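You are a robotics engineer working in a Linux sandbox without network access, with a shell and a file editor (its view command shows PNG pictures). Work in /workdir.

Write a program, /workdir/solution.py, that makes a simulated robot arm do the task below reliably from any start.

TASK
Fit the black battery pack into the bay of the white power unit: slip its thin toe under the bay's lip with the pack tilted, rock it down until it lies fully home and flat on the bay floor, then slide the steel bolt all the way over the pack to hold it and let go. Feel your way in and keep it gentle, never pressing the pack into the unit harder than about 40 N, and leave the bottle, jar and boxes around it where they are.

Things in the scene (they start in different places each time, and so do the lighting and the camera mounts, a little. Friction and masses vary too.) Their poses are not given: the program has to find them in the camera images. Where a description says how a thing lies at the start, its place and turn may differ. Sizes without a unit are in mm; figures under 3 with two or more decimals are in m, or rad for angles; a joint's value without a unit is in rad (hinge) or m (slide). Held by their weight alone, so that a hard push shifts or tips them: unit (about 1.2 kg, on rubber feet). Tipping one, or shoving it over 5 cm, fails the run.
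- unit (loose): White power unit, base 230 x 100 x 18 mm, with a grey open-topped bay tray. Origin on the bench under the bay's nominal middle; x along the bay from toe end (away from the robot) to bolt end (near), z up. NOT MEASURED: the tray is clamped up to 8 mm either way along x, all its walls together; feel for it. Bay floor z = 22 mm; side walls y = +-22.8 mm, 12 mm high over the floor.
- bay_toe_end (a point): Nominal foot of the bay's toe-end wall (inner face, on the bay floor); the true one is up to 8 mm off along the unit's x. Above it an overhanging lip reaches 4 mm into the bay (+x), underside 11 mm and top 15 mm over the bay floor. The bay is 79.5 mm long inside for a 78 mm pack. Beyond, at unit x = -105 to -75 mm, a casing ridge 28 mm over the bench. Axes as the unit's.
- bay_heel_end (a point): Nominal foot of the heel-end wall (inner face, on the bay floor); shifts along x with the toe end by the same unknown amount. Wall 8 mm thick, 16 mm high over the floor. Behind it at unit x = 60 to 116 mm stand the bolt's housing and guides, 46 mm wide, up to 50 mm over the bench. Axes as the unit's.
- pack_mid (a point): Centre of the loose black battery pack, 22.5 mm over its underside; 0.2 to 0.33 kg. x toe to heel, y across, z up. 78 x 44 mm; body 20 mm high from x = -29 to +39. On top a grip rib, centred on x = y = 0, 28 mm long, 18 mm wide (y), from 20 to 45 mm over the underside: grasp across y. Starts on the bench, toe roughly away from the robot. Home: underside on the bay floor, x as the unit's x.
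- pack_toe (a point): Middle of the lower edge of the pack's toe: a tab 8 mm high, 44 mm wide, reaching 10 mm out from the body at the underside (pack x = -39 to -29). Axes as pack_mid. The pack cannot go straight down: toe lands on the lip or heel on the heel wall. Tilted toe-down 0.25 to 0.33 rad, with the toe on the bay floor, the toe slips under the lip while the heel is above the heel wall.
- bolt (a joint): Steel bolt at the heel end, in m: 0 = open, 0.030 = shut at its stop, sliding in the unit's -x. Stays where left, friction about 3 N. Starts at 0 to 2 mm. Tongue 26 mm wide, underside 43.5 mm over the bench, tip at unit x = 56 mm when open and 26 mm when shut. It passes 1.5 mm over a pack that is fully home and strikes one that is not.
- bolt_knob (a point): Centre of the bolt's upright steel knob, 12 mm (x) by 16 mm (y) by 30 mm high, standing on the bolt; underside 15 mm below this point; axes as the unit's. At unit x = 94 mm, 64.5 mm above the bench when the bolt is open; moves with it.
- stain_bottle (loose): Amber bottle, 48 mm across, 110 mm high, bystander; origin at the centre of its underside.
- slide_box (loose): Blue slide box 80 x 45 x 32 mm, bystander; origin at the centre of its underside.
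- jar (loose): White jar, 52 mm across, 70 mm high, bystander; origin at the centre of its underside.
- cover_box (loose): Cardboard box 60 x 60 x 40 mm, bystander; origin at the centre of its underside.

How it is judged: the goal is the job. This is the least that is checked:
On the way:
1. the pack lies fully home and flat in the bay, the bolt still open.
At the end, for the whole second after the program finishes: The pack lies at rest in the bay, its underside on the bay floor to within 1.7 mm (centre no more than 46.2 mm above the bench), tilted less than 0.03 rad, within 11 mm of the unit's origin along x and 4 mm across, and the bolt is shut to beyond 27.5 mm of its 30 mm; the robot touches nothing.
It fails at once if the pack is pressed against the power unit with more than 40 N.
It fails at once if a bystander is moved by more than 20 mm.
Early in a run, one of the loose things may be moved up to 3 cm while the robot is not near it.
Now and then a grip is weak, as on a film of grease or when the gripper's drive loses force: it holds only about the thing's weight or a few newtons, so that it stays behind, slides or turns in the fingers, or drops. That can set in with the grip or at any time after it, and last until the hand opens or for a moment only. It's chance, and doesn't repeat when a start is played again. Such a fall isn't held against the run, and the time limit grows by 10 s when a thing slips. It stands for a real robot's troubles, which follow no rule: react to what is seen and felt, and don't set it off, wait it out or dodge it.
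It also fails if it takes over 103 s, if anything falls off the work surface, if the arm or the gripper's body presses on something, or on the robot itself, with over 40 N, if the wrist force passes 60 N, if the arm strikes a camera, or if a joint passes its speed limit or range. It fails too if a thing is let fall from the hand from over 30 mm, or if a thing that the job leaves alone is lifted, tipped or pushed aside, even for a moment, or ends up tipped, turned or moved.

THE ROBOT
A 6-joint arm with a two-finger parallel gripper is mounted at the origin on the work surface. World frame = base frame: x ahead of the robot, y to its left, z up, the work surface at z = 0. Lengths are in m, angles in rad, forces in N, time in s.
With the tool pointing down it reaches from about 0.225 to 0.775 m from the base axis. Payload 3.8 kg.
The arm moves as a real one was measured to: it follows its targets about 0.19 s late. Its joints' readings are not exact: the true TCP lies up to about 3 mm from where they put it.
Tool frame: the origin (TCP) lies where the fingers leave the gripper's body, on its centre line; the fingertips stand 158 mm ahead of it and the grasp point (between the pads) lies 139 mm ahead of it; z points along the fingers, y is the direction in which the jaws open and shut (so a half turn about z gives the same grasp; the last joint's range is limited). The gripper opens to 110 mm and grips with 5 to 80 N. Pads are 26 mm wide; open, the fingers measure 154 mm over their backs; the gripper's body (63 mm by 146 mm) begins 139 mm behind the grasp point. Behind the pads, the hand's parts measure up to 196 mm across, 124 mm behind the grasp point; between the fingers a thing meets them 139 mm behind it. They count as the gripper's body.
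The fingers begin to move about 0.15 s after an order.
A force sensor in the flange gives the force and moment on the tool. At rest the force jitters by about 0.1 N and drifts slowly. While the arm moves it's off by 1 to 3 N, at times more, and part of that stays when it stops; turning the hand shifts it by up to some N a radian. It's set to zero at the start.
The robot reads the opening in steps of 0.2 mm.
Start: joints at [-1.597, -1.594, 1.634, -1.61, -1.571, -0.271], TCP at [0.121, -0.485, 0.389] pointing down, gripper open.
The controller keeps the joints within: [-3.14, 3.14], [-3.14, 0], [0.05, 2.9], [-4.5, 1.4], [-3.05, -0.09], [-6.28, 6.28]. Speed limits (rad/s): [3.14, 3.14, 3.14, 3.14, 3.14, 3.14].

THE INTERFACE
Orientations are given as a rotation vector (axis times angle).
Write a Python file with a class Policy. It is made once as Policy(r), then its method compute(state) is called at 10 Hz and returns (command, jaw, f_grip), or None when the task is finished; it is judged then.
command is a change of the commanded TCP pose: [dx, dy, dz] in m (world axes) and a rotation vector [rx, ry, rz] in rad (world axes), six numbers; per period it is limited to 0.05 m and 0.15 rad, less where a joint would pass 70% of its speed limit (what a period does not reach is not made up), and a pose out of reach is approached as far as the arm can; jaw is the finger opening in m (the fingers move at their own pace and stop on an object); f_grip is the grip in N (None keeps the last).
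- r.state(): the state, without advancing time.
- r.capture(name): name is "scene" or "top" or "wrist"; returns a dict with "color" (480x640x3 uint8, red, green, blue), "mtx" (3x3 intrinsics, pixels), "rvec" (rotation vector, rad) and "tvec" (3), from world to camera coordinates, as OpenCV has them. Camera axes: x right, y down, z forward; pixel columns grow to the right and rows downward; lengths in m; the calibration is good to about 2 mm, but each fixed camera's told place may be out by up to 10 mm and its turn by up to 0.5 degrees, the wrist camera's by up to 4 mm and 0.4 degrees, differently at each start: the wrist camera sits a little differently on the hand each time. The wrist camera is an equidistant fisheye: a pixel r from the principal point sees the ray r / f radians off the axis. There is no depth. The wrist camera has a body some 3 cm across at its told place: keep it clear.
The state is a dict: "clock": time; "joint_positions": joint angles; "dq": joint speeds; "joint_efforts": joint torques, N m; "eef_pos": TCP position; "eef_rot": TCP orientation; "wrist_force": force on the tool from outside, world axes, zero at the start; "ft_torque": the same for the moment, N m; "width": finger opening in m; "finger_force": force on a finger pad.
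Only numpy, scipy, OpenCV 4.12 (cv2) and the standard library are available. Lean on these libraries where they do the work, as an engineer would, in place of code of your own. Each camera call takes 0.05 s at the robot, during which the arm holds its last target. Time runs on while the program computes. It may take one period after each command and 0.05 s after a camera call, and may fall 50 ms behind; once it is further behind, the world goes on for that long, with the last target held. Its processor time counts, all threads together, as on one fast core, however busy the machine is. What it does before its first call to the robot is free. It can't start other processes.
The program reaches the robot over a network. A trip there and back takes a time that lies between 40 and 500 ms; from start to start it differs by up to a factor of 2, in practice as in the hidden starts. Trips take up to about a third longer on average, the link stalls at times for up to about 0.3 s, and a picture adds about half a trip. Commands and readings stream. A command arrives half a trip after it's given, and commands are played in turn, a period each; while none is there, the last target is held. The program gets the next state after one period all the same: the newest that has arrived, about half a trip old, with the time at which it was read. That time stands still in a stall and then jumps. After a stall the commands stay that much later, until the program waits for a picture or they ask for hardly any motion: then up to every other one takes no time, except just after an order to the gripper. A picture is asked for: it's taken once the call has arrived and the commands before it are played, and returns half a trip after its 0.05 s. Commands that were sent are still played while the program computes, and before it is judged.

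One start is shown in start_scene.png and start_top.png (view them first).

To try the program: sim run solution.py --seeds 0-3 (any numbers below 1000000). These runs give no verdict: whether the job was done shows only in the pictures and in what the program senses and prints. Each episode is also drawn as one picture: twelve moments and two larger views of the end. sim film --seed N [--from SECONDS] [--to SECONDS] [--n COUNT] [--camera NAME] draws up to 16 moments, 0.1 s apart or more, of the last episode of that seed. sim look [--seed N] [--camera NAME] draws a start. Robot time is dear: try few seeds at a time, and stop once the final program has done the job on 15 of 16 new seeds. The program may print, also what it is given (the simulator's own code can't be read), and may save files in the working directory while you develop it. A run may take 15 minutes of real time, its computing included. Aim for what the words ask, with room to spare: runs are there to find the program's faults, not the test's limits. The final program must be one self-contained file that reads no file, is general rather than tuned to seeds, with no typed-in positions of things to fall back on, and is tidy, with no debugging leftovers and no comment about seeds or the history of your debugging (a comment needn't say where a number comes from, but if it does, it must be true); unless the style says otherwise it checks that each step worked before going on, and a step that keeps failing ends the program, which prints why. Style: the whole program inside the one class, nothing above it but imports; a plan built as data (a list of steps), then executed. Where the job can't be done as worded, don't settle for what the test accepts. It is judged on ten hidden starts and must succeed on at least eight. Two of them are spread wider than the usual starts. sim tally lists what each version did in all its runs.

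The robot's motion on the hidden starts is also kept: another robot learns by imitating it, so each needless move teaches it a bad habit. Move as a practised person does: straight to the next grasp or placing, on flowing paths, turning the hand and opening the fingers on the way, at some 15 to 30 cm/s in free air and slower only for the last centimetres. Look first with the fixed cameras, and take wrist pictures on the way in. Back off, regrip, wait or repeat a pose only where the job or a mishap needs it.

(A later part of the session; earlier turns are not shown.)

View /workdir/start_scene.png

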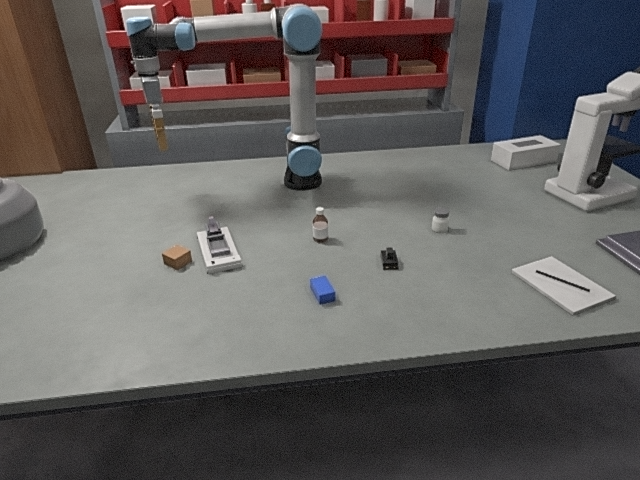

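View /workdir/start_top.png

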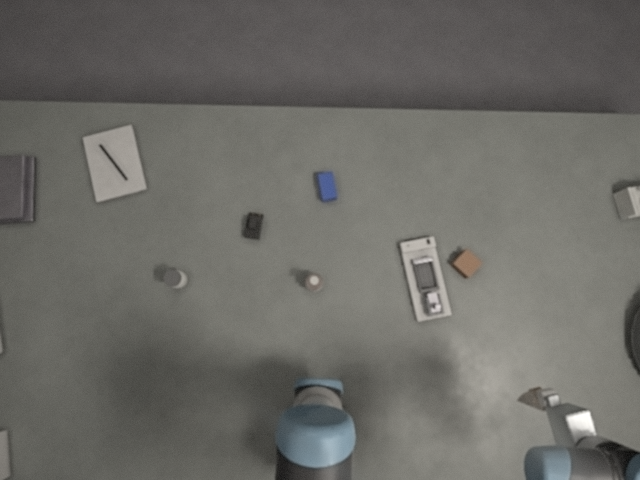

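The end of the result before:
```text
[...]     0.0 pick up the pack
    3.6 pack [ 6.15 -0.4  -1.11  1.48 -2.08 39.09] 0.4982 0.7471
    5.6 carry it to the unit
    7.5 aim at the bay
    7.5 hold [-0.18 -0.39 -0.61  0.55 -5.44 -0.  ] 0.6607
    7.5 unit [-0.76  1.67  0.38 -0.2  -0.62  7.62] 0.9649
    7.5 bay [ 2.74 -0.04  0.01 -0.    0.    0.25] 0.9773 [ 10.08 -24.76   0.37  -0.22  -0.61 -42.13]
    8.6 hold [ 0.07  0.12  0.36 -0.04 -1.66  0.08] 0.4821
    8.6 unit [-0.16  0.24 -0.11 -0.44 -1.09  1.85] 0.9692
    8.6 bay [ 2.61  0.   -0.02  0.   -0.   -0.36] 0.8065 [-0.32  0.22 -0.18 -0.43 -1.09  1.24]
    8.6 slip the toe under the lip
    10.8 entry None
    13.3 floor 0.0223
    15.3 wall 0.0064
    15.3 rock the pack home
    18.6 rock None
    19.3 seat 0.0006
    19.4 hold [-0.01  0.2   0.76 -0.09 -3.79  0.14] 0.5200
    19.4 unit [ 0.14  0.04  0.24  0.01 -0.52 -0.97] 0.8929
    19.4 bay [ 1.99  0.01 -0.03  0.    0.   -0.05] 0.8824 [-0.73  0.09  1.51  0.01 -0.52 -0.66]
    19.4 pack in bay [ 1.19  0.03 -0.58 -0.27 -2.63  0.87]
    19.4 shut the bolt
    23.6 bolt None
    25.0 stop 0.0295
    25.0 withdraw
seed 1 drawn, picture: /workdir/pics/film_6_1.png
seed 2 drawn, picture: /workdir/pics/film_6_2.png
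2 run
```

```bash
cd /workdir; cat > lg.py <<'E'
import sys,pickle,numpy as np
from solution import Policy as P
np.set_printoptions(precision=2,suppress=True,linewidth=200,formatter={'float':lambda x:'%6.2f'%x})
pics,log,notes=pickle.load(open(sys.argv[1],'rb'));t0,t1=map(float,sys.argv[2:4]);p=P.__new__(P)
W=[x[2] for x in pics if 'bay' in x[2]];U=W[-1]['bay'] if W else np.eye(4)
H=[w['hold'] for w in W if w['hold'] is not None];H=H[-1]@p.frame((-.039,0,0)) if H else np.eye(4)
for i,(st,tg,j) in enumerate(log):
    if t0<=st['clock']<=t1:
        for k,n in notes:
            if k==i:print('  #',n)
        m=p.offset(U,p.frame(st['eef_pos'],st['eef_rot'])@H)*1000;c=p.offset(U,tg@H)*1000
        print('%5.2f'%st['clock'],'cmd',c[[0,1,2,4]],'meas',m[[0,1,2,4]],'F',U[:3,:3].T@st['wrist_force'],'M',U[:3,:3].T@st['ft_torque'],'w %.1f %.1f'%(st['width']*1000,st['finger_force']))
E
cat > pv.py <<'E'
import sys,pickle,numpy as np,cv2
R=[]
for f in sys.argv[1:]:
    pics=pickle.load(open(f,'rb'))[0];I=[cv2.resize(c['color'][40:360,160:460,::-1],None,fx=1.3,fy=1.3,interpolation=cv2.INTER_CUBIC) for n,c,_ in pics[2:] if n=='wrist']
    I+=[I[0]*0]*(-len(I)%5);R+=[np.hstack(I[k:k+5]) for k in range(0,len(I),5)]
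cv2.imwrite('m.png',np.vstack(R))
E
python3 pv.py d/a_*; python3 lg.py d/a_19812578.pkl 4.5 30;python3 lg.py d/a_19812536.pkl 5 30
```

View /workdir/m.png

View /workdir/pics/film_6_2.png

```text
 4.57 cmd [-122.13 259.79  19.32  -6.61] meas [-116.72 260.47  58.37  -5.26] F [ -0.15  -1.87   0.23] M [  0.01   0.02   0.00] w 40.1 0.0
 4.67 cmd [-122.81 259.62   5.58  -6.90] meas [-119.00 260.28  45.88  -5.65] F [  0.04  -1.53   1.05] M [ -0.00   0.02  -0.01] w 40.1 0.0
 4.73 cmd [-123.07 259.59  -8.02  -6.99] meas [-120.25 260.13  37.15  -5.95] F [ -0.58  -1.40   1.26] M [  0.01   0.01   0.01] w 40.1 0.0
 4.73 cmd [-123.11 259.61 -18.33  -6.99] meas [-120.25 260.13  37.15  -5.95] F [ -0.58  -1.40   1.26] M [  0.01   0.01   0.01] w 40.1 0.0
 4.96 cmd [-123.12 259.62 -23.08  -6.99] meas [-122.65 259.73   6.85  -6.96] F [  0.85  -0.95  -1.32] M [  0.02   0.04   0.01] w 40.1 0.0
 5.06 cmd [-123.12 259.62 -23.68  -6.99] meas [-122.85 259.64  -2.67  -7.37] F [  0.62  -1.17  -0.20] M [  0.01  -0.00  -0.00] w 40.1 0.0
 5.17 cmd [-123.12 259.62 -23.68  -6.99] meas [-123.09 259.63 -11.47  -7.11] F [  0.50  -0.89  -0.43] M [  0.00   0.01   0.02] w 40.1 0.0
 5.23 cmd [-123.12 259.62 -23.68  -6.99] meas [-123.05 259.62 -16.15  -7.30] F [  0.44  -1.39  -0.44] M [  0.01   0.01   0.01] w 40.1 0.0
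 5.35 cmd [-123.12 259.62 -23.68  -6.99] meas [-123.00 259.61 -21.08  -7.43] F [  0.72  -1.42  -0.02] M [  0.00   0.02   0.02] w 40.1 0.0
 5.44 cmd [-123.12 259.62 -23.68  -6.99] meas [-123.04 259.61 -22.65  -7.28] F [  0.86  -1.58   0.47] M [  0.01   0.02   0.03] w 35.1 0.0
 5.57 cmd [-123.12 259.62 -23.68  -6.99] meas [-123.16 259.61 -23.19  -6.83] F [  2.76  -1.55   5.84] M [ -0.10  -0.72   0.01] w 15.9 35.0
  # carry it to the unit
 5.65 cmd [-123.11 259.61 -23.28  -7.00] meas [-123.25 259.62 -23.19  -6.50] F [  2.92  -1.66   6.24] M [ -0.07  -0.76   0.01] w 15.9 35.0
 5.77 cmd [-123.06 259.54 -19.83  -7.19] meas [-123.29 259.62 -23.18  -6.32] F [  3.04  -1.31   7.28] M [ -0.09  -0.81   0.01] w 15.9 35.0
 5.86 cmd [-122.74 259.01 -11.18  -9.01] meas [-123.31 259.62 -23.18  -6.29] F [  2.76  -1.30   6.41] M [ -0.07  -0.69   0.02] w 15.9 35.0
 5.96 cmd [-121.27 256.49   3.11 -16.20] meas [-123.18 259.61 -23.09  -6.72] F [  0.50  -1.35  -1.68] M [  0.03   0.09   0.02] w 15.9 35.0
 6.05 cmd [-117.01 248.97  20.70 -33.14] meas [-122.75 259.53 -21.88  -8.09] F [  1.26  -1.35  -2.78] M [  0.03   0.01   0.00] w 15.9 35.0
 6.16 cmd [-108.92 234.45  36.15 -60.94] meas [-122.42 259.14 -16.32  -9.81] F [  0.37  -1.43  -3.64] M [  0.05   0.02   0.01] w 15.9 35.0
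 6.25 cmd [-98.48 215.64  45.78 -95.83] meas [-121.70 257.79  -7.39 -13.85] F [  0.03   0.11  -3.68] M [  0.14   0.07   0.00] w 15.9 35.0
 6.37 cmd [-87.12 195.20  51.03 -134.76] meas [-118.87 252.29   8.75 -26.49] F [  0.52  -1.43  -3.09] M [  0.21   0.15   0.00] w 15.9 35.0
 6.45 cmd [-75.43 174.16  53.56 -175.08] meas [-114.66 244.19  21.26 -42.44] F [ -0.38  -0.24  -1.69] M [  0.21   0.20   0.02] w 15.9 35.0
 6.57 cmd [-63.70 152.90  54.51 -214.14] meas [-105.56 227.07  35.88 -74.31] F [ -0.75  -0.95  -2.62] M [  0.14   0.30   0.03] w 15.9 35.0
 6.62 cmd [-52.11 131.54  54.49 -249.29] meas [-99.91 216.68  41.26 -93.67] F [  0.31   0.34  -2.05] M [  0.10   0.33  -0.00] w 15.9 35.0
 6.74 cmd [-40.81 110.16  53.94 -277.88] meas [-87.38 193.95  48.40 -136.59] F [ -1.09  -1.38  -2.51] M [  0.04   0.45   0.01] w 15.9 35.0
 6.87 cmd [-29.97  88.75  53.10 -297.27] meas [-73.11 168.10  52.12 -184.61] F [ -0.42  -1.35  -1.37] M [  0.03   0.64   0.01] w 15.9 35.0
 6.95 cmd [-19.93  67.69  52.16 -304.80] meas [-63.47 150.54  53.17 -215.30] F [ -0.20  -1.24  -2.25] M [  0.01   0.74   0.01] w 15.9 35.0
 7.04 cmd [-11.69  49.34  51.16 -304.83] meas [-52.95 131.07  53.49 -245.66] F [  0.18  -1.90  -2.80] M [  0.00   0.86   0.02] w 15.9 35.0
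 7.17 cmd [ -5.85  35.72  50.17 -304.83] meas [-39.05 104.47  53.17 -277.59] F [ -0.61  -1.38  -2.44] M [ -0.02   0.97   0.00] w 15.9 35.0
 7.26 cmd [ -2.55  27.66  49.44 -304.83] meas [-29.40  85.21  52.48 -292.21] F [  0.09  -0.91  -2.39] M [ -0.07   1.00  -0.01] w 15.9 35.0
 7.36 cmd [ -1.28  24.46  49.12 -304.83] meas [-19.96  65.63  51.63 -300.05] F [  0.78  -2.27  -2.44] M [ -0.14   0.98  -0.04] w 15.9 35.0
 7.46 cmd [ -1.13  24.09  49.08 -304.83] meas [-12.31  49.18  50.75 -303.17] F [  0.44  -1.85  -2.97] M [ -0.18   0.96  -0.04] w 15.9 35.0
  # aim at the bay
  # hold [-0.18 -0.39 -0.61  0.55 -5.44 -0.  ] 0.6607
  # unit [-0.76  1.67  0.38 -0.2  -0.62  7.62] 0.9649
  # bay [ 2.74 -0.04  0.01 -0.    0.    0.25] 0.9773 [ 10.08 -24.76   0.37  -0.22  -0.61 -42.13]
 7.85 cmd [ -0.74  23.19  48.76 -304.82] meas [ -1.42  25.01  48.97 -305.17] F [  0.53  -1.23  -3.10] M [ -0.05   1.05  -0.01] w 15.9 35.0
 7.97 cmd [  1.51  18.13  46.65 -304.35] meas [ -1.15  24.36  48.91 -305.15] F [  0.05  -0.99  -2.77] M [ -0.01   1.06   0.01] w 15.9 35.0
 8.07 cmd [  4.00  12.61  43.58 -303.21] meas [ -0.89  23.72  48.73 -305.08] F [  0.24  -1.09  -2.37] M [  0.05   1.08   0.04] w 15.9 35.0
 8.13 cmd [  6.28   7.63  39.61 -301.82] meas [ -0.36  22.42  48.21 -304.88] F [  0.17  -0.78  -2.34] M [  0.05   1.08   0.03] w 15.9 35.0
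 8.27 cmd [  8.17   3.51  34.51 -300.63] meas [  1.89  17.32  45.77 -304.13] F [  0.67  -1.07  -2.84] M [  0.01   1.05   0.03] w 15.9 35.0
 8.35 cmd [  9.42   0.74  28.23 -300.06] meas [  3.70  13.37  43.30 -303.37] F [  0.21  -1.41  -2.38] M [ -0.02   1.03   0.01] w 15.9 35.0
 8.46 cmd [  9.82  -0.19  22.29 -300.05] meas [  5.95   8.36  39.09 -302.07] F [ -0.85  -1.32  -2.76] M [ -0.04   1.01  -0.00] w 15.9 35.0
 8.55 cmd [  9.82  -0.21  21.26 -300.05] meas [  7.59   4.80  34.56 -301.24] F [  0.11  -1.62  -3.24] M [ -0.04   1.02   0.01] w 15.9 35.0
  # hold [ 0.07  0.12  0.36 -0.04 -1.66  0.08] 0.4821
  # unit [-0.16  0.24 -0.11 -0.44 -1.09  1.85] 0.9692
  # bay [ 2.61  0.   -0.02  0.   -0.   -0.36] 0.8065 [-0.32  0.22 -0.18 -0.43 -1.09  1.24]
  # slip the toe under the lip
 8.92 cmd [  9.82  -0.21  21.26 -300.05] meas [  9.89   0.03  21.82 -300.61] F [ -0.02  -1.05  -2.85] M [  0.01   1.04  -0.01] w 15.9 35.0
 9.03 cmd [  9.82  -0.21  21.26 -300.05] meas [  9.91  -0.09  21.30 -300.48] F [  0.30  -1.35  -2.96] M [  0.02   1.04  -0.00] w 15.9 35.0
 9.11 cmd [  9.82  -0.21  21.26 -300.05] meas [  9.92  -0.13  21.17 -300.44] F [  0.17  -1.40  -2.73] M [  0.03   1.03   0.01] w 15.9 35.0
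 9.22 cmd [  9.80  -0.20  21.00 -300.04] meas [  9.92  -0.14  21.09 -300.42] F [ -0.33  -1.25  -3.05] M [  0.02   1.05  -0.01] w 15.9 35.0
 9.32 cmd [  9.66  -0.15  19.52 -299.69] meas [  9.92  -0.15  21.07 -300.40] F [ -0.30  -1.15  -2.75] M [  0.02   1.02   0.00] w 15.9 35.0
 9.42 cmd [  9.52  -0.10  18.04 -299.48] meas [  9.91  -0.15  21.03 -300.38] F [  0.23  -1.05  -2.76] M [  0.03   1.04   0.01] w 15.9 35.0
 9.54 cmd [  9.50  -0.09  17.78 -299.48] meas [  9.82  -0.14  20.51 -300.20] F [  0.06  -0.88  -2.83] M [  0.01   1.03   0.02] w 15.9 35.0
 9.62 cmd [  9.50  -0.09  16.58 -299.48] meas [  9.76  -0.10  19.76 -300.06] F [  0.29  -1.16  -2.68] M [  0.02   1.03   0.01] w 15.9 35.0
 9.73 cmd [  9.50  -0.09  15.38 -299.48] meas [  9.69  -0.06  18.51 -299.99] F [  0.27  -0.97  -2.71] M [  0.03   1.04   0.01] w 15.9 35.0
 9.82 cmd [  9.50  -0.09  14.18 -299.48] meas [  9.63  -0.05  17.76 -299.86] F [  0.11  -1.28  -2.56] M [  0.02   1.04   0.00] w 15.9 35.0
 9.94 cmd [  9.50  -0.09  12.98 -299.48] meas [  9.60  -0.04  16.64 -299.81] F [  0.27  -0.84  -2.71] M [  0.03   1.02   0.02] w 15.9 35.0
10.03 cmd [  9.50  -0.09  11.78 -299.48] meas [  9.60  -0.03  15.72 -299.83] F [  0.51  -1.69  -2.39] M [  0.02   1.05   0.01] w 15.9 35.0
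10.13 cmd [  9.50  -0.09  10.58 -299.48] meas [  9.59  -0.04  14.47 -299.81] F [  0.06  -1.04  -2.77] M [  0.03   1.03   0.01] w 15.9 35.0
10.23 cmd [  9.50  -0.09   9.38 -299.48] meas [  9.59  -0.04  13.28 -299.82] F [  0.38  -0.89  -2.74] M [  0.03   1.03   0.01] w 15.9 35.0
10.32 cmd [  9.50  -0.09   8.18 -299.48] meas [  9.59  -0.04  12.19 -299.82] F [ -0.14  -1.10  -3.11] M [  0.03   1.02   0.01] w 15.9 35.0
10.42 cmd [  9.50  -0.09   6.98 -299.48] meas [  9.60  -0.03  11.09 -299.83] F [  0.46  -1.25  -2.55] M [  0.02   1.04  -0.01] w 15.9 35.0
10.53 cmd [  9.49  -0.09   5.78 -299.48] meas [  9.59  -0.03   9.69 -299.82] F [  0.40  -1.17  -2.89] M [  0.01   1.04   0.01] w 15.9 35.0
10.63 cmd [  9.49  -0.09   4.58 -299.48] meas [  9.59  -0.04   8.50 -299.80] F [  0.43  -1.12  -3.35] M [  0.01   1.03   0.01] w 15.9 35.0
10.72 cmd [  9.49  -0.09   3.38 -299.48] meas [  9.59  -0.04   7.39 -299.82] F [ -0.00  -1.85  -2.76] M [  0.02   1.04  -0.00] w 15.9 35.0
10.82 cmd [  9.49  -0.09   2.78 -299.48] meas [  9.59  -0.04   6.19 -299.82] F [  0.10  -1.18  -2.71] M [  0.02   1.05  -0.01] w 15.9 35.0
  # entry None
10.90 cmd [  9.49  -0.09   2.58 -299.48] meas [  9.59  -0.03   5.29 -299.82] F [  0.03  -1.17  -2.38] M [  0.02   1.04   0.01] w 15.9 35.0
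11.01 cmd [  9.49  -0.09   2.38 -299.48] meas [  9.60  -0.02   4.05 -299.86] F [  0.01  -0.90  -2.44] M [  0.01   1.03   0.01] w 15.9 35.0
11.12 cmd [  9.49  -0.09   2.18 -299.48] meas [  9.62  -0.02   3.09 -299.89] F [  0.04  -1.15  -2.44] M [  0.02   1.02   0.00] w 15.9 35.0
11.22 cmd [  9.49  -0.09   1.98 -299.48] meas [  9.61  -0.03   2.64 -299.86] F [ -0.14  -1.13  -2.55] M [  0.03   1.04   0.02] w 15.9 35.0
11.31 cmd [  9.49  -0.09   1.78 -299.48] meas [  9.59  -0.03   2.39 -299.83] F [  0.10  -1.10  -2.11] M [  0.00   1.03   0.01] w 15.9 35.0
11.43 cmd [  9.49  -0.09   1.58 -299.48] meas [  9.59  -0.03   2.11 -299.82] F [  0.35  -1.08  -2.37] M [  0.01   1.04   0.00] w 15.9 35.0
11.53 cmd [  9.49  -0.09   1.38 -299.48] meas [  9.60  -0.04   1.87 -299.83] F [  0.15  -1.06  -2.63] M [  0.01   1.04  -0.01] w 15.9 35.0
11.62 cmd [  9.49  -0.09   1.18 -299.48] meas [  9.59  -0.02   1.71 -299.81] F [  0.14  -1.34  -2.67] M [  0.02   1.04   0.01] w 15.9 35.0
11.70 cmd [  9.49  -0.09   0.98 -299.48] meas [  9.59  -0.03   1.55 -299.81] F [  0.22  -1.15  -2.56] M [  0.02   1.04   0.02] w 15.9 35.0
11.82 cmd [  9.49  -0.09   0.78 -299.48] meas [  9.59  -0.03   1.31 -299.82] F [ -0.01  -1.03  -2.32] M [  0.02   1.04   0.01] w 15.9 35.0
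11.93 cmd [  9.49  -0.09   0.58 -299.48] meas [  9.59  -0.03   1.08 -299.81] F [ -0.10  -1.34  -2.37] M [  0.01   1.05   0.00] w 15.9 35.0
12.02 cmd [  9.49  -0.09   0.38 -299.48] meas [  9.59  -0.03   0.91 -299.81] F [  0.07  -1.17  -2.54] M [  0.01   1.04   0.02] w 15.9 35.0
12.12 cmd [  9.49  -0.09   0.18 -299.48] meas [  9.60  -0.03   0.70 -299.83] F [ -0.11  -1.28  -2.58] M [  0.02   1.04   0.00] w 15.9 35.0
12.22 cmd [  9.49  -0.09  -0.02 -299.48] meas [  9.59  -0.03   0.49 -299.82] F [ -0.17  -1.08  -2.74] M [  0.01   1.04  -0.01] w 15.9 35.0
12.32 cmd [  9.49  -0.09  -0.22 -299.48] meas [  9.59  -0.04   0.32 -299.79] F [  0.17  -1.09  -2.43] M [  0.03   1.04   0.01] w 15.9 35.0
12.43 cmd [  9.49  -0.09  -0.42 -299.48] meas [  9.59  -0.03   0.08 -299.81] F [  0.11  -0.91  -2.27] M [  0.02   1.03  -0.01] w 15.9 35.0
12.54 cmd [  9.49  -0.09  -0.62 -299.48] meas [  9.59  -0.03  -0.14 -299.83] F [  0.08  -1.18  -2.44] M [  0.03   1.03   0.00] w 15.9 35.0
12.63 cmd [  9.49  -0.09  -0.82 -299.48] meas [  9.59  -0.03  -0.32 -299.81] F [ -0.14  -0.82  -2.56] M [  0.02   1.04   0.01] w 15.9 35.0
12.73 cmd [  9.49  -0.09  -1.02 -299.48] meas [  9.59  -0.03  -0.52 -299.81] F [  0.07  -0.98  -2.62] M [  0.02   1.03   0.02] w 15.9 35.0
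12.82 cmd [  9.49  -0.09  -1.22 -299.48] meas [  9.59  -0.03  -0.69 -299.81] F [  0.18  -1.07  -2.47] M [  0.01   1.04   0.00] w 15.9 35.0
12.93 cmd [  9.49  -0.09  -1.42 -299.48] meas [  9.59  -0.03  -0.90 -299.81] F [  0.20  -1.06  -2.41] M [  0.02   1.05   0.00] w 15.9 35.0
13.04 cmd [  9.49  -0.09  -1.62 -299.48] meas [  9.60  -0.02  -1.15 -299.84] F [  0.05  -1.17  -2.50] M [  0.01   1.03   0.02] w 15.9 35.0
13.12 cmd [  9.49  -0.09  -1.82 -299.48] meas [  9.59  -0.04  -1.29 -299.81] F [  0.33  -1.27  -1.47] M [  0.05   0.88   0.02] w 15.9 35.0
13.22 cmd [  9.49  -0.09  -2.02 -299.48] meas [  9.59  -0.05  -1.39 -299.76] F [  0.88  -0.82  -0.13] M [  0.08   0.59   0.02] w 15.9 35.0
13.33 cmd [  9.49  -0.09  -2.22 -299.48] meas [  9.60  -0.07  -1.49 -299.67] F [  1.75  -0.47   2.27] M [  0.18   0.20   0.04] w 15.9 35.0
  # floor 0.0223
13.43 cmd [  9.45  -0.09  -1.97 -299.48] meas [  9.61  -0.08  -1.59 -299.63] F [  1.96  -0.50   3.30] M [  0.16   0.02   0.04] w 15.9 35.0
13.54 cmd [  8.33  -0.09  -1.16 -299.48] meas [  9.60  -0.13  -1.73 -299.54] F [  2.61  -0.64   4.50] M [  0.16  -0.18   0.02] w 15.9 35.0
13.63 cmd [  6.68  -0.09  -0.88 -299.48] meas [  9.61  -0.14  -1.80 -299.55] F [  2.07  -0.63   4.90] M [  0.17  -0.25   0.04] w 15.9 35.0
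13.73 cmd [  5.24  -0.09  -0.82 -299.48] meas [  9.40  -0.13  -1.66 -299.65] F [  1.68  -1.22   1.78] M [  0.04   0.26  -0.00] w 15.9 35.0
13.82 cmd [  4.99  -0.09  -0.81 -299.48] meas [  8.72  -0.11  -1.48 -299.63] F [  0.40  -0.98  -1.44] M [  0.02   0.82   0.01] w 15.9 35.0
13.93 cmd [  4.79  -0.09  -0.81 -299.48] meas [  7.29  -0.04  -1.26 -299.76] F [ -0.07  -1.19  -3.05] M [  0.02   1.03   0.00] w 15.9 35.0
14.01 cmd [  4.59  -0.09  -0.81 -299.48] meas [  6.37  -0.03  -1.13 -299.76] F [  0.48  -0.95  -3.05] M [  0.02   1.05   0.01] w 15.9 35.0
14.13 cmd [  4.39  -0.09  -0.81 -299.48] meas [  5.47  -0.03  -1.05 -299.80] F [  0.19  -1.36  -2.97] M [  0.02   1.05   0.01] w 15.9 35.0
14.24 cmd [  4.19  -0.09  -0.81 -299.48] meas [  5.04  -0.04  -1.03 -299.77] F [  0.32  -1.50  -3.02] M [  0.01   1.04   0.01] w 15.9 35.0
14.33 cmd [  3.99  -0.09  -0.81 -299.48] meas [  4.82  -0.04  -1.02 -299.83] F [  0.41  -1.77  -2.78] M [  0.02   1.05   0.02] w 15.9 35.0
14.43 cmd [  3.79  -0.09  -0.81 -299.48] meas [  4.61  -0.03  -1.02 -299.85] F [  0.17  -1.44  -3.01] M [  0.02   1.03   0.01] w 15.9 35.0
14.53 cmd [  3.59  -0.09  -0.81 -299.48] meas [  4.38  -0.04  -1.01 -299.82] F [  0.47  -1.50  -3.24] M [  0.02   1.03   0.01] w 15.9 35.0
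14.64 cmd [  3.39  -0.09  -0.81 -299.48] meas [  4.17  -0.03  -1.02 -299.83] F [  0.42  -1.84  -2.92] M [  0.03   1.03   0.03] w 15.9 35.0
14.72 cmd [  3.19  -0.09  -0.81 -299.48] meas [  4.01  -0.04  -1.01 -299.83] F [  0.00  -1.63  -3.05] M [  0.02   1.01   0.01] w 15.9 35.0
14.83 cmd [  2.99  -0.09  -0.81 -299.48] meas [  3.88  -0.04  -1.02 -300.06] F [  1.33  -1.45  -2.72] M [  0.03   0.68   0.02] w 15.9 35.0
14.93 cmd [  2.79  -0.09  -0.81 -299.48] meas [  3.81  -0.04  -1.05 -300.35] F [  1.91  -1.59  -2.73] M [  0.07   0.38   0.00] w 15.9 35.0
15.03 cmd [  2.59  -0.09  -0.81 -299.48] meas [  3.74  -0.05  -1.06 -300.60] F [  2.76  -1.34  -2.13] M [  0.06   0.12   0.01] w 15.9 35.0
15.12 cmd [  2.39  -0.09  -0.81 -299.48] meas [  3.68  -0.05  -1.08 -300.88] F [  3.73  -1.47  -1.83] M [  0.08  -0.16   0.01] w 15.9 35.0
15.23 cmd [  2.19  -0.09  -0.81 -299.48] meas [  3.57  -0.07  -1.10 -301.10] F [  4.02  -1.32  -1.82] M [  0.06  -0.30   0.01] w 15.9 35.0
15.32 cmd [  1.99  -0.09  -0.81 -299.48] meas [  3.45  -0.07  -1.12 -301.26] F [  4.40  -1.70  -1.49] M [  0.06  -0.41   0.01] w 15.9 35.0
  # wall 0.0064
  # rock the pack home
15.44 cmd [  2.18  -0.09  -0.77 -299.48] meas [  3.31  -0.08  -1.12 -301.45] F [  5.18  -1.55  -0.66] M [  0.11  -0.84   0.01] w 15.9 35.0
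15.51 cmd [  3.30  -0.09  -0.55 -299.48] meas [  3.24  -0.08  -1.10 -301.56] F [  6.00  -1.55  -0.12] M [  0.14  -1.01   0.04] w 15.9 35.0
< truncated lines 119-181 >
...51  -1.62  -0.41] M [  0.02  -0.05  -0.01] w 35.9 0.0
21.48 cmd [117.65  -0.28  11.51  -7.10] meas [107.15  -0.43  12.05  -7.03] F [  0.92  -1.16   0.21] M [  0.03  -0.08  -0.00] w 35.9 0.0
21.59 cmd [117.65  -0.28  11.51  -7.10] meas [113.53  -0.38  11.76  -7.08] F [  0.83  -0.78   0.02] M [  0.03  -0.08   0.00] w 35.9 0.0
21.70 cmd [117.65  -0.28  11.51  -7.10] meas [116.19  -0.34  11.64  -7.03] F [  0.37  -1.06   0.60] M [  0.02  -0.02   0.01] w 34.3 0.0
21.78 cmd [117.65  -0.28  11.51  -7.10] meas [117.03  -0.31  11.57  -7.06] F [  0.32  -1.12   0.14] M [  0.03  -0.00   0.00] w 11.3 0.0
21.88 cmd [117.65  -0.28  11.51  -7.10] meas [117.40  -0.29  11.54  -7.06] F [ -0.27  -0.98   0.32] M [  0.00   0.02   0.01] w 1.6 0.0
21.98 cmd [115.65  -0.28  11.51  -7.10] meas [117.58  -0.28  11.51  -7.10] F [ -0.11  -1.04   0.03] M [  0.03   0.01   0.01] w 0.5 0.0
22.08 cmd [113.65  -0.28  11.51  -7.10] meas [117.62  -0.28  11.51  -7.09] F [ -0.03  -1.25   0.00] M [  0.01  -0.01  -0.01] w 0.5 0.0
22.19 cmd [111.65  -0.28  11.51  -7.10] meas [117.10  -0.27  11.51  -7.13] F [  0.49  -1.21   0.07] M [  0.00  -0.01   0.01] w 0.5 0.0
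22.28 cmd [109.65  -0.28  11.51  -7.10] meas [115.89  -0.29  11.52  -7.08] F [  0.48  -1.24   0.49] M [  0.01   0.01   0.01] w 0.5 0.0
22.39 cmd [107.65  -0.28  11.51  -7.10] meas [114.02  -0.28  11.51  -7.11] F [  0.00  -1.02   0.29] M [  0.02   0.01  -0.01] w 0.5 0.0
22.49 cmd [105.65  -0.28  11.51  -7.10] meas [112.10  -0.29  11.52  -7.08] F [  0.76  -0.90   0.06] M [  0.02   0.02   0.01] w 0.5 0.0
22.58 cmd [103.65  -0.28  11.51  -7.10] meas [110.63  -0.30  11.40  -7.84] F [  3.54  -0.45   1.36] M [  0.07  -1.02   0.01] w 0.5 1.6
22.69 cmd [101.65  -0.28  11.51  -7.10] meas [108.52  -0.31  11.39  -7.89] F [  3.64  -0.70   1.24] M [  0.11  -0.99   0.02] w 0.5 1.6
22.78 cmd [ 99.65  -0.28  11.51  -7.10] meas [106.69  -0.30  11.39  -7.86] F [  4.46  -0.58   2.15] M [  0.14  -1.00   0.02] w 0.5 1.6
22.89 cmd [ 97.65  -0.28  11.51  -7.10] meas [104.54  -0.30  11.38  -7.91] F [  4.02  -0.52   1.74] M [  0.12  -1.00   0.02] w 0.5 1.6
23.00 cmd [ 95.65  -0.28  11.51  -7.10] meas [102.36  -0.30  11.40  -7.87] F [  4.28  -0.66   2.04] M [  0.13  -1.00   0.02] w 0.5 1.6
23.08 cmd [ 93.65  -0.28  11.51  -7.10] meas [100.71  -0.30  11.38  -7.89] F [  3.85  -1.11   1.44] M [  0.12  -0.98   0.02] w 0.5 1.6
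23.20 cmd [ 91.65  -0.28  11.51  -7.10] meas [ 98.44  -0.30  11.40  -7.86] F [  3.84  -1.08   1.89] M [  0.13  -1.00   0.01] w 0.5 1.6
23.27 cmd [ 89.65  -0.28  11.51  -7.10] meas [ 96.99  -0.30  11.39  -7.88] F [  4.10  -0.94   1.54] M [  0.13  -1.01  -0.00] w 0.5 1.6
23.38 cmd [ 87.65  -0.28  11.51  -7.10] meas [ 95.01  -0.29  11.39  -7.87] F [  4.07  -1.29   2.01] M [  0.14  -0.98   0.03] w 0.5 1.6
23.49 cmd [ 85.65  -0.28  11.51  -7.10] meas [ 92.69  -0.29  11.39  -7.89] F [  3.94  -0.47   2.00] M [  0.15  -1.01   0.03] w 0.5 1.6
23.59 cmd [ 84.65  -0.28  11.51  -7.10] meas [ 90.69  -0.29  11.40  -7.86] F [  3.44  -1.09   2.12] M [  0.16  -0.99   0.01] w 0.5 1.6
  # bolt None
23.69 cmd [ 84.35  -0.28  11.51  -7.10] meas [ 88.69  -0.29  11.39  -7.88] F [  4.00  -0.77   1.89] M [  0.14  -0.98   0.02] w 0.5 1.6
23.78 cmd [ 84.05  -0.28  11.51  -7.10] meas [ 87.05  -0.29  11.39  -7.87] F [  3.91  -0.73   2.09] M [  0.13  -0.97   0.01] w 0.5 1.6
23.89 cmd [ 83.75  -0.28  11.51  -7.10] meas [ 85.72  -0.29  11.40  -7.83] F [  3.62  -0.81   2.08] M [  0.12  -0.95   0.01] w 0.5 1.5
23.99 cmd [ 83.45  -0.28  11.51  -7.10] meas [ 85.04  -0.29  11.39  -7.84] F [  3.85  -0.94   1.74] M [  0.13  -0.96   0.02] w 0.5 1.5
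24.09 cmd [ 83.15  -0.28  11.51  -7.10] meas [ 84.58  -0.30  11.41  -7.80] F [  3.84  -1.24   1.98] M [  0.12  -0.95  -0.01] w 0.5 1.5
24.20 cmd [ 82.85  -0.28  11.51  -7.10] meas [ 84.20  -0.28  11.40  -7.82] F [  3.72  -0.85   2.27] M [  0.13  -0.95   0.01] w 0.5 1.5
24.29 cmd [ 82.55  -0.28  11.51  -7.10] meas [ 83.93  -0.29  11.39  -7.85] F [  3.78  -1.16   1.94] M [  0.13  -0.95   0.02] w 0.5 1.5
24.38 cmd [ 82.25  -0.28  11.51  -7.10] meas [ 83.67  -0.29  11.39  -7.85] F [  3.36  -0.93   1.85] M [  0.14  -0.95   0.01] w 0.5 1.5
24.50 cmd [ 81.95  -0.28  11.51  -7.10] meas [ 83.31  -0.29  11.39  -7.84] F [  3.50  -0.73   1.87] M [  0.15  -0.96   0.00] w 0.5 1.5
24.60 cmd [ 81.65  -0.28  11.51  -7.10] meas [ 83.02  -0.29  11.40  -7.83] F [  3.59  -0.80   2.04] M [  0.14  -0.94   0.01] w 0.5 1.5
24.70 cmd [ 81.35  -0.28  11.51  -7.10] meas [ 82.73  -0.30  11.40  -7.83] F [  3.30  -0.87   1.62] M [  0.13  -0.95   0.01] w 0.5 1.5
24.79 cmd [ 81.05  -0.28  11.51  -7.10] meas [ 82.61  -0.30  11.33  -8.19] F [  5.37  -0.61   2.71] M [  0.16  -1.57  -0.00] w 0.5 2.5
24.89 cmd [ 80.75  -0.28  11.51  -7.10] meas [ 82.55  -0.31  11.25  -8.69] F [  7.06  -0.27   3.48] M [  0.21  -2.19   0.02] w 0.5 3.4
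24.98 cmd [ 80.45  -0.28  11.51  -7.10] meas [ 82.49  -0.33  11.19  -9.10] F [  8.91  -0.34   4.52] M [  0.25  -2.68  -0.00] w 0.5 4.2
  # stop 0.0295
  # withdraw
25.06 cmd [ 81.01  -0.28  11.55  -7.10] meas [ 82.25  -0.36  11.19  -9.06] F [  7.88  -0.66   3.23] M [  0.14  -2.35   0.01] w 0.5 3.7
25.18 cmd [ 84.63  -0.28  14.08  -7.10] meas [ 81.86  -0.37  11.19  -9.05] F [  7.86  -1.12   3.25] M [  0.11  -2.42   0.02] w 0.5 3.8
25.29 cmd [ 88.47  -0.28  23.07  -7.10] meas [ 81.67  -0.38  11.20  -9.03] F [  7.83  -1.06   2.72] M [  0.08  -2.33   0.02] w 0.5 3.7
25.39 cmd [ 91.02  -0.28  35.76  -7.10] meas [ 82.02  -0.32  11.66  -8.31] F [  0.98  -1.38  -0.70] M [  0.01  -0.14  -0.00] w 0.5 0.3
25.49 cmd [ 92.55  -0.28  48.63  -7.10] meas [ 83.87  -0.22  14.35  -7.59] F [  0.80  -0.70  -0.17] M [ -0.00   0.04   0.00] w 0.5 0.0
25.59 cmd [ 93.33  -0.28  58.43  -7.10] meas [ 86.83  -0.22  20.87  -7.71] F [  0.73  -1.29  -0.50] M [  0.02   0.01  -0.00] w 0.5 0.0
25.70 cmd [ 93.62  -0.28  62.94  -7.10] meas [ 89.54  -0.31  31.89  -7.48] F [  0.98  -1.09   0.27] M [  0.01  -0.00  -0.01] w 0.5 0.0
25.76 cmd [ 93.65  -0.28  63.51  -7.10] meas [ 90.62  -0.36  38.56  -7.23] F [ -0.61  -1.01   0.22] M [  0.01   0.00   0.01] w 0.5 0.0
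 5.06 cmd [  2.82 -331.08  47.87  -0.14] meas [ 16.13 -336.65  81.01   0.16] F [ -1.49  -6.20   1.07] M [ -0.05  -0.05  -0.10] w 40.1 0.0
 5.11 cmd [ -0.48 -329.42  34.53  -0.04] meas [ 14.32 -335.99  77.36   0.26] F [ -2.35  -5.92   1.09] M [ -0.04  -0.02  -0.10] w 40.1 0.0
 5.24 cmd [ -2.66 -328.19  20.93   0.04] meas [  8.50 -333.66  63.84   0.18] F [ -2.57  -6.54  -0.17] M [ -0.03   0.01  -0.11] w 40.1 0.0
 5.34 cmd [ -3.84 -327.45   7.19   0.10] meas [  4.30 -331.79  51.67   0.05] F [ -2.08  -5.26   0.08] M [ -0.01   0.06  -0.09] w 40.1 0.0
 5.46 cmd [ -4.30 -327.19  -6.45   0.12] meas [  0.75 -330.06  38.56  -0.09] F [ -2.49  -5.50   0.42] M [ -0.02   0.03  -0.10] w 40.1 0.0
 5.53 cmd [ -4.38 -327.18 -16.80   0.12] meas [ -1.09 -329.15  29.75   0.17] F [ -3.13  -5.53   0.98] M [ -0.01   0.04  -0.11] w 40.1 0.0
 5.64 cmd [ -4.39 -327.18 -21.57   0.12] meas [ -2.96 -328.12  15.84   0.21] F [ -3.22  -5.52  -0.10] M [ -0.02   0.01  -0.10] w 40.1 0.0
 5.75 cmd [ -4.39 -327.18 -22.16   0.12] meas [ -3.91 -327.54   1.71  -0.02] F [ -3.09  -6.45  -0.31] M [ -0.02   0.02  -0.09] w 40.1 0.0
 5.86 cmd [ -4.39 -327.18 -22.16   0.12] meas [ -5.14 -326.93  -8.97   2.38] F [ -5.17  -3.75   0.89] M [  0.28   0.52  -0.11] w 40.1 0.0
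 5.95 cmd [ -4.39 -327.18 -22.16   0.12] meas [ -4.27 -327.22 -16.38  -0.18] F [ -1.92  -6.00  -0.82] M [ -0.02   0.00  -0.10] w 40.1 0.0
 6.05 cmd [ -4.39 -327.18 -22.16   0.12] meas [ -4.26 -327.19 -20.01  -0.32] F [ -2.64  -5.37   0.14] M [ -0.01   0.02  -0.09] w 40.1 0.0
 6.13 cmd [ -4.39 -327.18 -22.16   0.12] meas [ -4.31 -327.19 -21.25  -0.17] F [ -2.82  -5.69   0.02] M [ -0.01   0.02  -0.10] w 28.5 0.0
 6.24 cmd [ -4.39 -327.18 -22.16   0.12] meas [ -4.56 -327.15 -21.57   0.60] F [ -0.23  -5.46   7.71] M [ -0.01  -0.74  -0.10] w 15.7 34.4
  # carry it to the unit
 6.36 cmd [ -4.39 -327.17 -21.75   0.12] meas [ -4.68 -327.16 -21.57   1.05] F [  0.13  -5.69   8.89] M [ -0.01  -0.88  -0.10] w 15.7 34.4
 6.46 cmd [ -4.42 -327.07 -18.22  -0.02] meas [ -4.72 -327.17 -21.57   1.20] F [  0.72  -5.78   9.46] M [ -0.00  -0.92  -0.10] w 15.7 34.4
 6.55 cmd [ -4.63 -326.27  -9.37  -1.42] meas [ -4.72 -327.17 -21.54   1.20] F [ -0.38  -5.69   7.79] M [ -0.01  -0.70  -0.10] w 15.7 34.4
 6.64 cmd [ -5.55 -322.54   5.07  -6.93] meas [ -4.51 -327.16 -21.35   0.50] F [ -2.27  -5.65  -2.13] M [ -0.03   0.05  -0.09] w 15.7 34.4
 6.76 cmd [ -7.76 -312.13  21.99 -20.06] meas [ -4.07 -327.01 -18.65  -1.28] F [ -2.35  -5.51  -3.06] M [ -0.03   0.04  -0.09] w 15.7 34.4
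 6.85 cmd [-10.76 -294.12  35.83 -41.96] meas [ -4.26 -326.19 -12.48  -2.92] F [ -2.40  -6.39  -4.25] M [ -0.07   0.06  -0.10] w 15.7 34.4
 6.92 cmd [-13.25 -272.50  44.47 -70.04] meas [ -4.74 -324.56  -5.54  -5.42] F [ -1.44  -7.08  -4.07] M [ -0.18   0.01  -0.11] w 15.7 34.4
 7.05 cmd [-14.78 -249.57  49.54 -102.26] meas [ -7.14 -315.23  12.70 -17.16] F [ -2.90  -6.45  -3.61] M [ -0.23   0.08  -0.10] w 15.7 34.4
 7.16 cmd [-15.28 -226.09  52.35 -136.87] meas [-10.09 -300.07  27.39 -35.48] F [ -2.19  -8.15  -2.76] M [ -0.18   0.16  -0.12] w 15.7 34.4
 7.26 cmd [-14.78 -202.36  53.74 -172.13] meas [-12.62 -281.35  37.76 -59.53] F [ -2.31  -5.68  -2.72] M [ -0.11   0.27  -0.11] w 15.7 34.4
 7.35 cmd [-13.30 -178.53  54.19 -206.30] meas [-14.35 -261.85  44.42 -85.95] F [ -1.32  -5.63  -2.26] M [ -0.06   0.37  -0.12] w 15.7 34.4
 7.42 cmd [-10.90 -154.66  54.06 -237.64] meas [-15.20 -244.98  48.12 -109.86] F [ -2.53  -5.93  -2.71] M [ -0.05   0.45  -0.12] w 15.7 34.4
 7.53 cmd [ -7.59 -130.83  53.55 -264.41] meas [-15.46 -219.83  51.38 -146.37] F [ -2.73  -5.71  -3.53] M [ -0.03   0.59  -0.12] w 15.7 34.4
 7.62 cmd [ -3.37 -107.08  52.83 -284.88] meas [-14.79 -198.21  52.79 -177.53] F [ -2.42  -5.96  -3.50] M [ -0.02   0.70  -0.11] w 15.7 34.4
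 7.75 cmd [  1.81 -83.49  52.02 -297.31] meas [-12.59 -168.50  53.45 -217.87] F [ -2.49  -4.73  -2.20] M [ -0.02   0.86  -0.11] w 15.7 34.4
 7.86 cmd [  7.96 -60.56  51.19 -300.30] meas [ -9.52 -142.71  53.27 -248.46] F [ -2.93  -6.23  -3.98] M [ -0.01   0.99  -0.11] w 15.7 34.4
 7.95 cmd [ 14.53 -41.04  50.29 -300.30] meas [ -6.09 -120.92  52.82 -269.41] F [ -4.63  -5.86  -2.91] M [ -0.00   1.06  -0.12] w 15.7 34.4
 8.04 cmd [ 20.30 -27.01  49.46 -300.30] meas [ -1.86 -99.28  52.20 -284.49] F [ -2.75  -6.40  -4.28] M [ -0.00   1.14  -0.10] w 15.7 34.4
 8.14 cmd [ 24.16 -18.95  48.89 -300.30] meas [  3.64 -76.32  51.41 -293.75] F [ -3.83  -5.88  -3.30] M [  0.05   1.15  -0.10] w 15.7 34.4
 8.25 cmd [ 25.77 -15.81  48.64 -300.30] meas [ 10.33 -54.02  50.50 -298.11] F [ -2.34  -5.80  -3.99] M [  0.11   1.10  -0.07] w 15.7 34.4
 8.34 cmd [ 25.96 -15.45  48.62 -300.30] meas [ 15.79 -38.87  49.78 -299.58] F [ -3.02  -4.41  -4.17] M [  0.14   1.07  -0.05] w 15.7 34.4
  # aim at the bay
  # hold [ 1.11 -0.42 -0.11  0.02 -0.57  1.48] 0.2200
  # unit [ -3.92  -1.86   1.52  -0.37  -0.25 -32.04] 0.8814
  # bay [-5.43  0.18  0.06  0.    0.    0.19] 1.0000 [-15.34  15.77   1.57  -0.37  -0.25 -31.85]
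 8.73 cmd [ 25.17 -14.77  48.20 -300.30] meas [ 25.66 -16.29  48.46 -300.58] F [ -3.31  -5.82  -4.10] M [  0.00   1.09  -0.10] w 15.7 34.4
 8.84 cmd [ 20.72 -10.83  45.41 -300.27] meas [ 25.89 -15.78  48.43 -300.56] F [ -3.13  -6.07  -3.63] M [ -0.04   1.10  -0.13] w 15.7 34.4
 8.93 cmd [ 15.96  -6.47  41.08 -300.17] meas [ 25.69 -15.40  48.29 -300.54] F [ -2.53  -6.42  -3.85] M [ -0.06   1.05  -0.13] w 15.7 34.4
 9.02 cmd [ 12.13  -2.88  35.41 -300.07] meas [ 24.40 -14.25  47.59 -300.42] F [ -2.78  -5.98  -4.06] M [ -0.07   1.05  -0.12] w 15.7 34.4
 9.12 cmd [  9.75  -0.65  28.52 -300.00] meas [ 21.44 -11.59  45.51 -300.36] F [ -2.55  -5.86  -3.24] M [ -0.04   1.07  -0.12] w 15.7 34.4
 9.22 cmd [  9.02  -0.01  22.11 -300.00] meas [ 17.30  -7.78  41.57 -300.23] F [ -3.83  -5.93  -3.25] M [  0.00   1.08  -0.12] w 15.7 34.4
 9.33 cmd [  9.00   0.00  21.00 -300.00] meas [ 13.50  -4.22  35.93 -300.15] F [ -3.21  -5.64  -3.27] M [  0.03   1.13  -0.10] w 15.7 34.4
  # hold [ 1.62 -0.52 -0.01  0.28 -0.66  0.92] 0.2500
  # unit [ 2.22  0.2  -0.14 -0.25 -0.35  2.07] 0.9355
  # bay [-7.53  0.1   0.06 -0.    0.    0.04] 1.0000 [ 0.12  0.03 -0.17 -0.25 -0.35  1.91]
  # slip the toe under the lip
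 9.67 cmd [  9.00   0.00  21.00 -300.00] meas [  9.35  -0.33  21.88 -300.50] F [ -3.46  -5.72  -3.72] M [  0.01   1.13  -0.13] w 15.7 34.4
 9.78 cmd [  9.00   0.00  21.00 -300.00] meas [  9.18  -0.17  21.16 -300.38] F [ -3.04  -5.94  -3.22] M [  0.01   1.10  -0.13] w 15.7 34.4
 9.86 cmd [  9.00   0.00  21.00 -300.00] meas [  9.11  -0.13  20.94 -300.33] F [ -3.01  -5.91  -3.41] M [  0.01   1.11  -0.11] w 15.7 34.4
 9.98 cmd [  8.89   0.05  20.74 -299.99] meas [  9.08  -0.11  20.83 -300.28] F [ -3.10  -6.04  -3.41] M [  0.01   1.11  -0.12] w 15.7 34.4
10.07 cmd [  8.27   0.30  19.20 -299.80] meas [  9.07  -0.10  20.81 -300.27] F [ -2.99  -5.70  -3.41] M [  0.01   1.10  -0.11] w 15.7 34.4
10.19 cmd [  7.66   0.56  17.65 -299.69] meas [  9.03  -0.08  20.72 -300.24] F [ -3.11  -6.04  -3.43] M [  0.02   1.08  -0.11] w 15.7 34.4
10.27 cmd [  7.55   0.61  17.39 -299.69] meas [  8.87  -0.03  20.42 -300.14] F [ -3.22  -5.64  -3.41] M [  0.01   1.10  -0.11] w 15.7 34.4
10.38 cmd [  7.55   0.61  16.19 -299.69] meas [  8.44   0.13  19.33 -300.05] F [ -3.24  -5.74  -3.43] M [  0.02   1.10  -0.10] w 15.7 34.4
10.48 cmd [  7.55   0.61  14.99 -299.69] meas [  8.01   0.33  18.14 -300.04] F [ -3.39  -5.70  -3.25] M [  0.02   1.11  -0.11] w 15.7 34.4
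10.59 cmd [  7.55   0.61  13.79 -299.69] meas [  7.76   0.45  17.21 -299.96] F [ -3.32  -5.82  -3.61] M [ -0.00   1.11  -0.10] w 15.7 34.4
10.69 cmd [  7.55   0.61  12.59 -299.69] meas [  7.66   0.49  16.18 -299.93] F [ -3.20  -5.50  -3.67] M [  0.02   1.11  -0.11] w 15.7 34.4
10.78 cmd [  7.55   0.61  11.39 -299.69] meas [  7.64   0.50  15.14 -299.94] F [ -3.53  -6.09  -3.77] M [  0.02   1.10  -0.11] w 15.7 34.4
10.84 cmd [  7.55   0.61  10.19 -299.69] meas [  7.64   0.51  14.46 -299.95] F [ -3.29  -5.71  -3.50] M [  0.01   1.10  -0.10] w 15.7 34.4
10.99 cmd [  7.56   0.61   8.99 -299.69] meas [  7.62   0.50  12.68 -299.94] F [ -3.69  -5.44  -3.70] M [ -0.00   1.11  -0.11] w 15.7 34.4
11.07 cmd [  7.56   0.61   7.79 -299.69] meas [  7.62   0.51  11.78 -299.94] F [ -3.33  -5.80  -3.55] M [  0.00   1.13  -0.11] w 15.7 34.4
11.18 cmd [  7.56   0.61   6.59 -299.69] meas [  7.63   0.50  10.43 -299.95] F [ -3.37  -5.64  -3.64] M [  0.02   1.11  -0.12] w 15.7 34.4
11.28 cmd [  7.56   0.61   5.39 -299.69] meas [  7.62   0.51   9.27 -299.93] F [ -3.35  -5.36  -3.64] M [  0.02   1.12  -0.12] w 15.7 34.4
11.38 cmd [  7.56   0.61   4.19 -299.69] meas [  7.63   0.52   8.23 -299.96] F [ -3.64  -5.43  -2.60] M [  0.03   0.97  -0.09] w 15.7 34.4
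11.48 cmd [  7.56   0.61   2.99 -299.69] meas [  7.64   0.71   7.21 -299.88] F [ -2.00  -4.52   2.38] M [  0.16   0.09  -0.00] w 15.7 34.6
```

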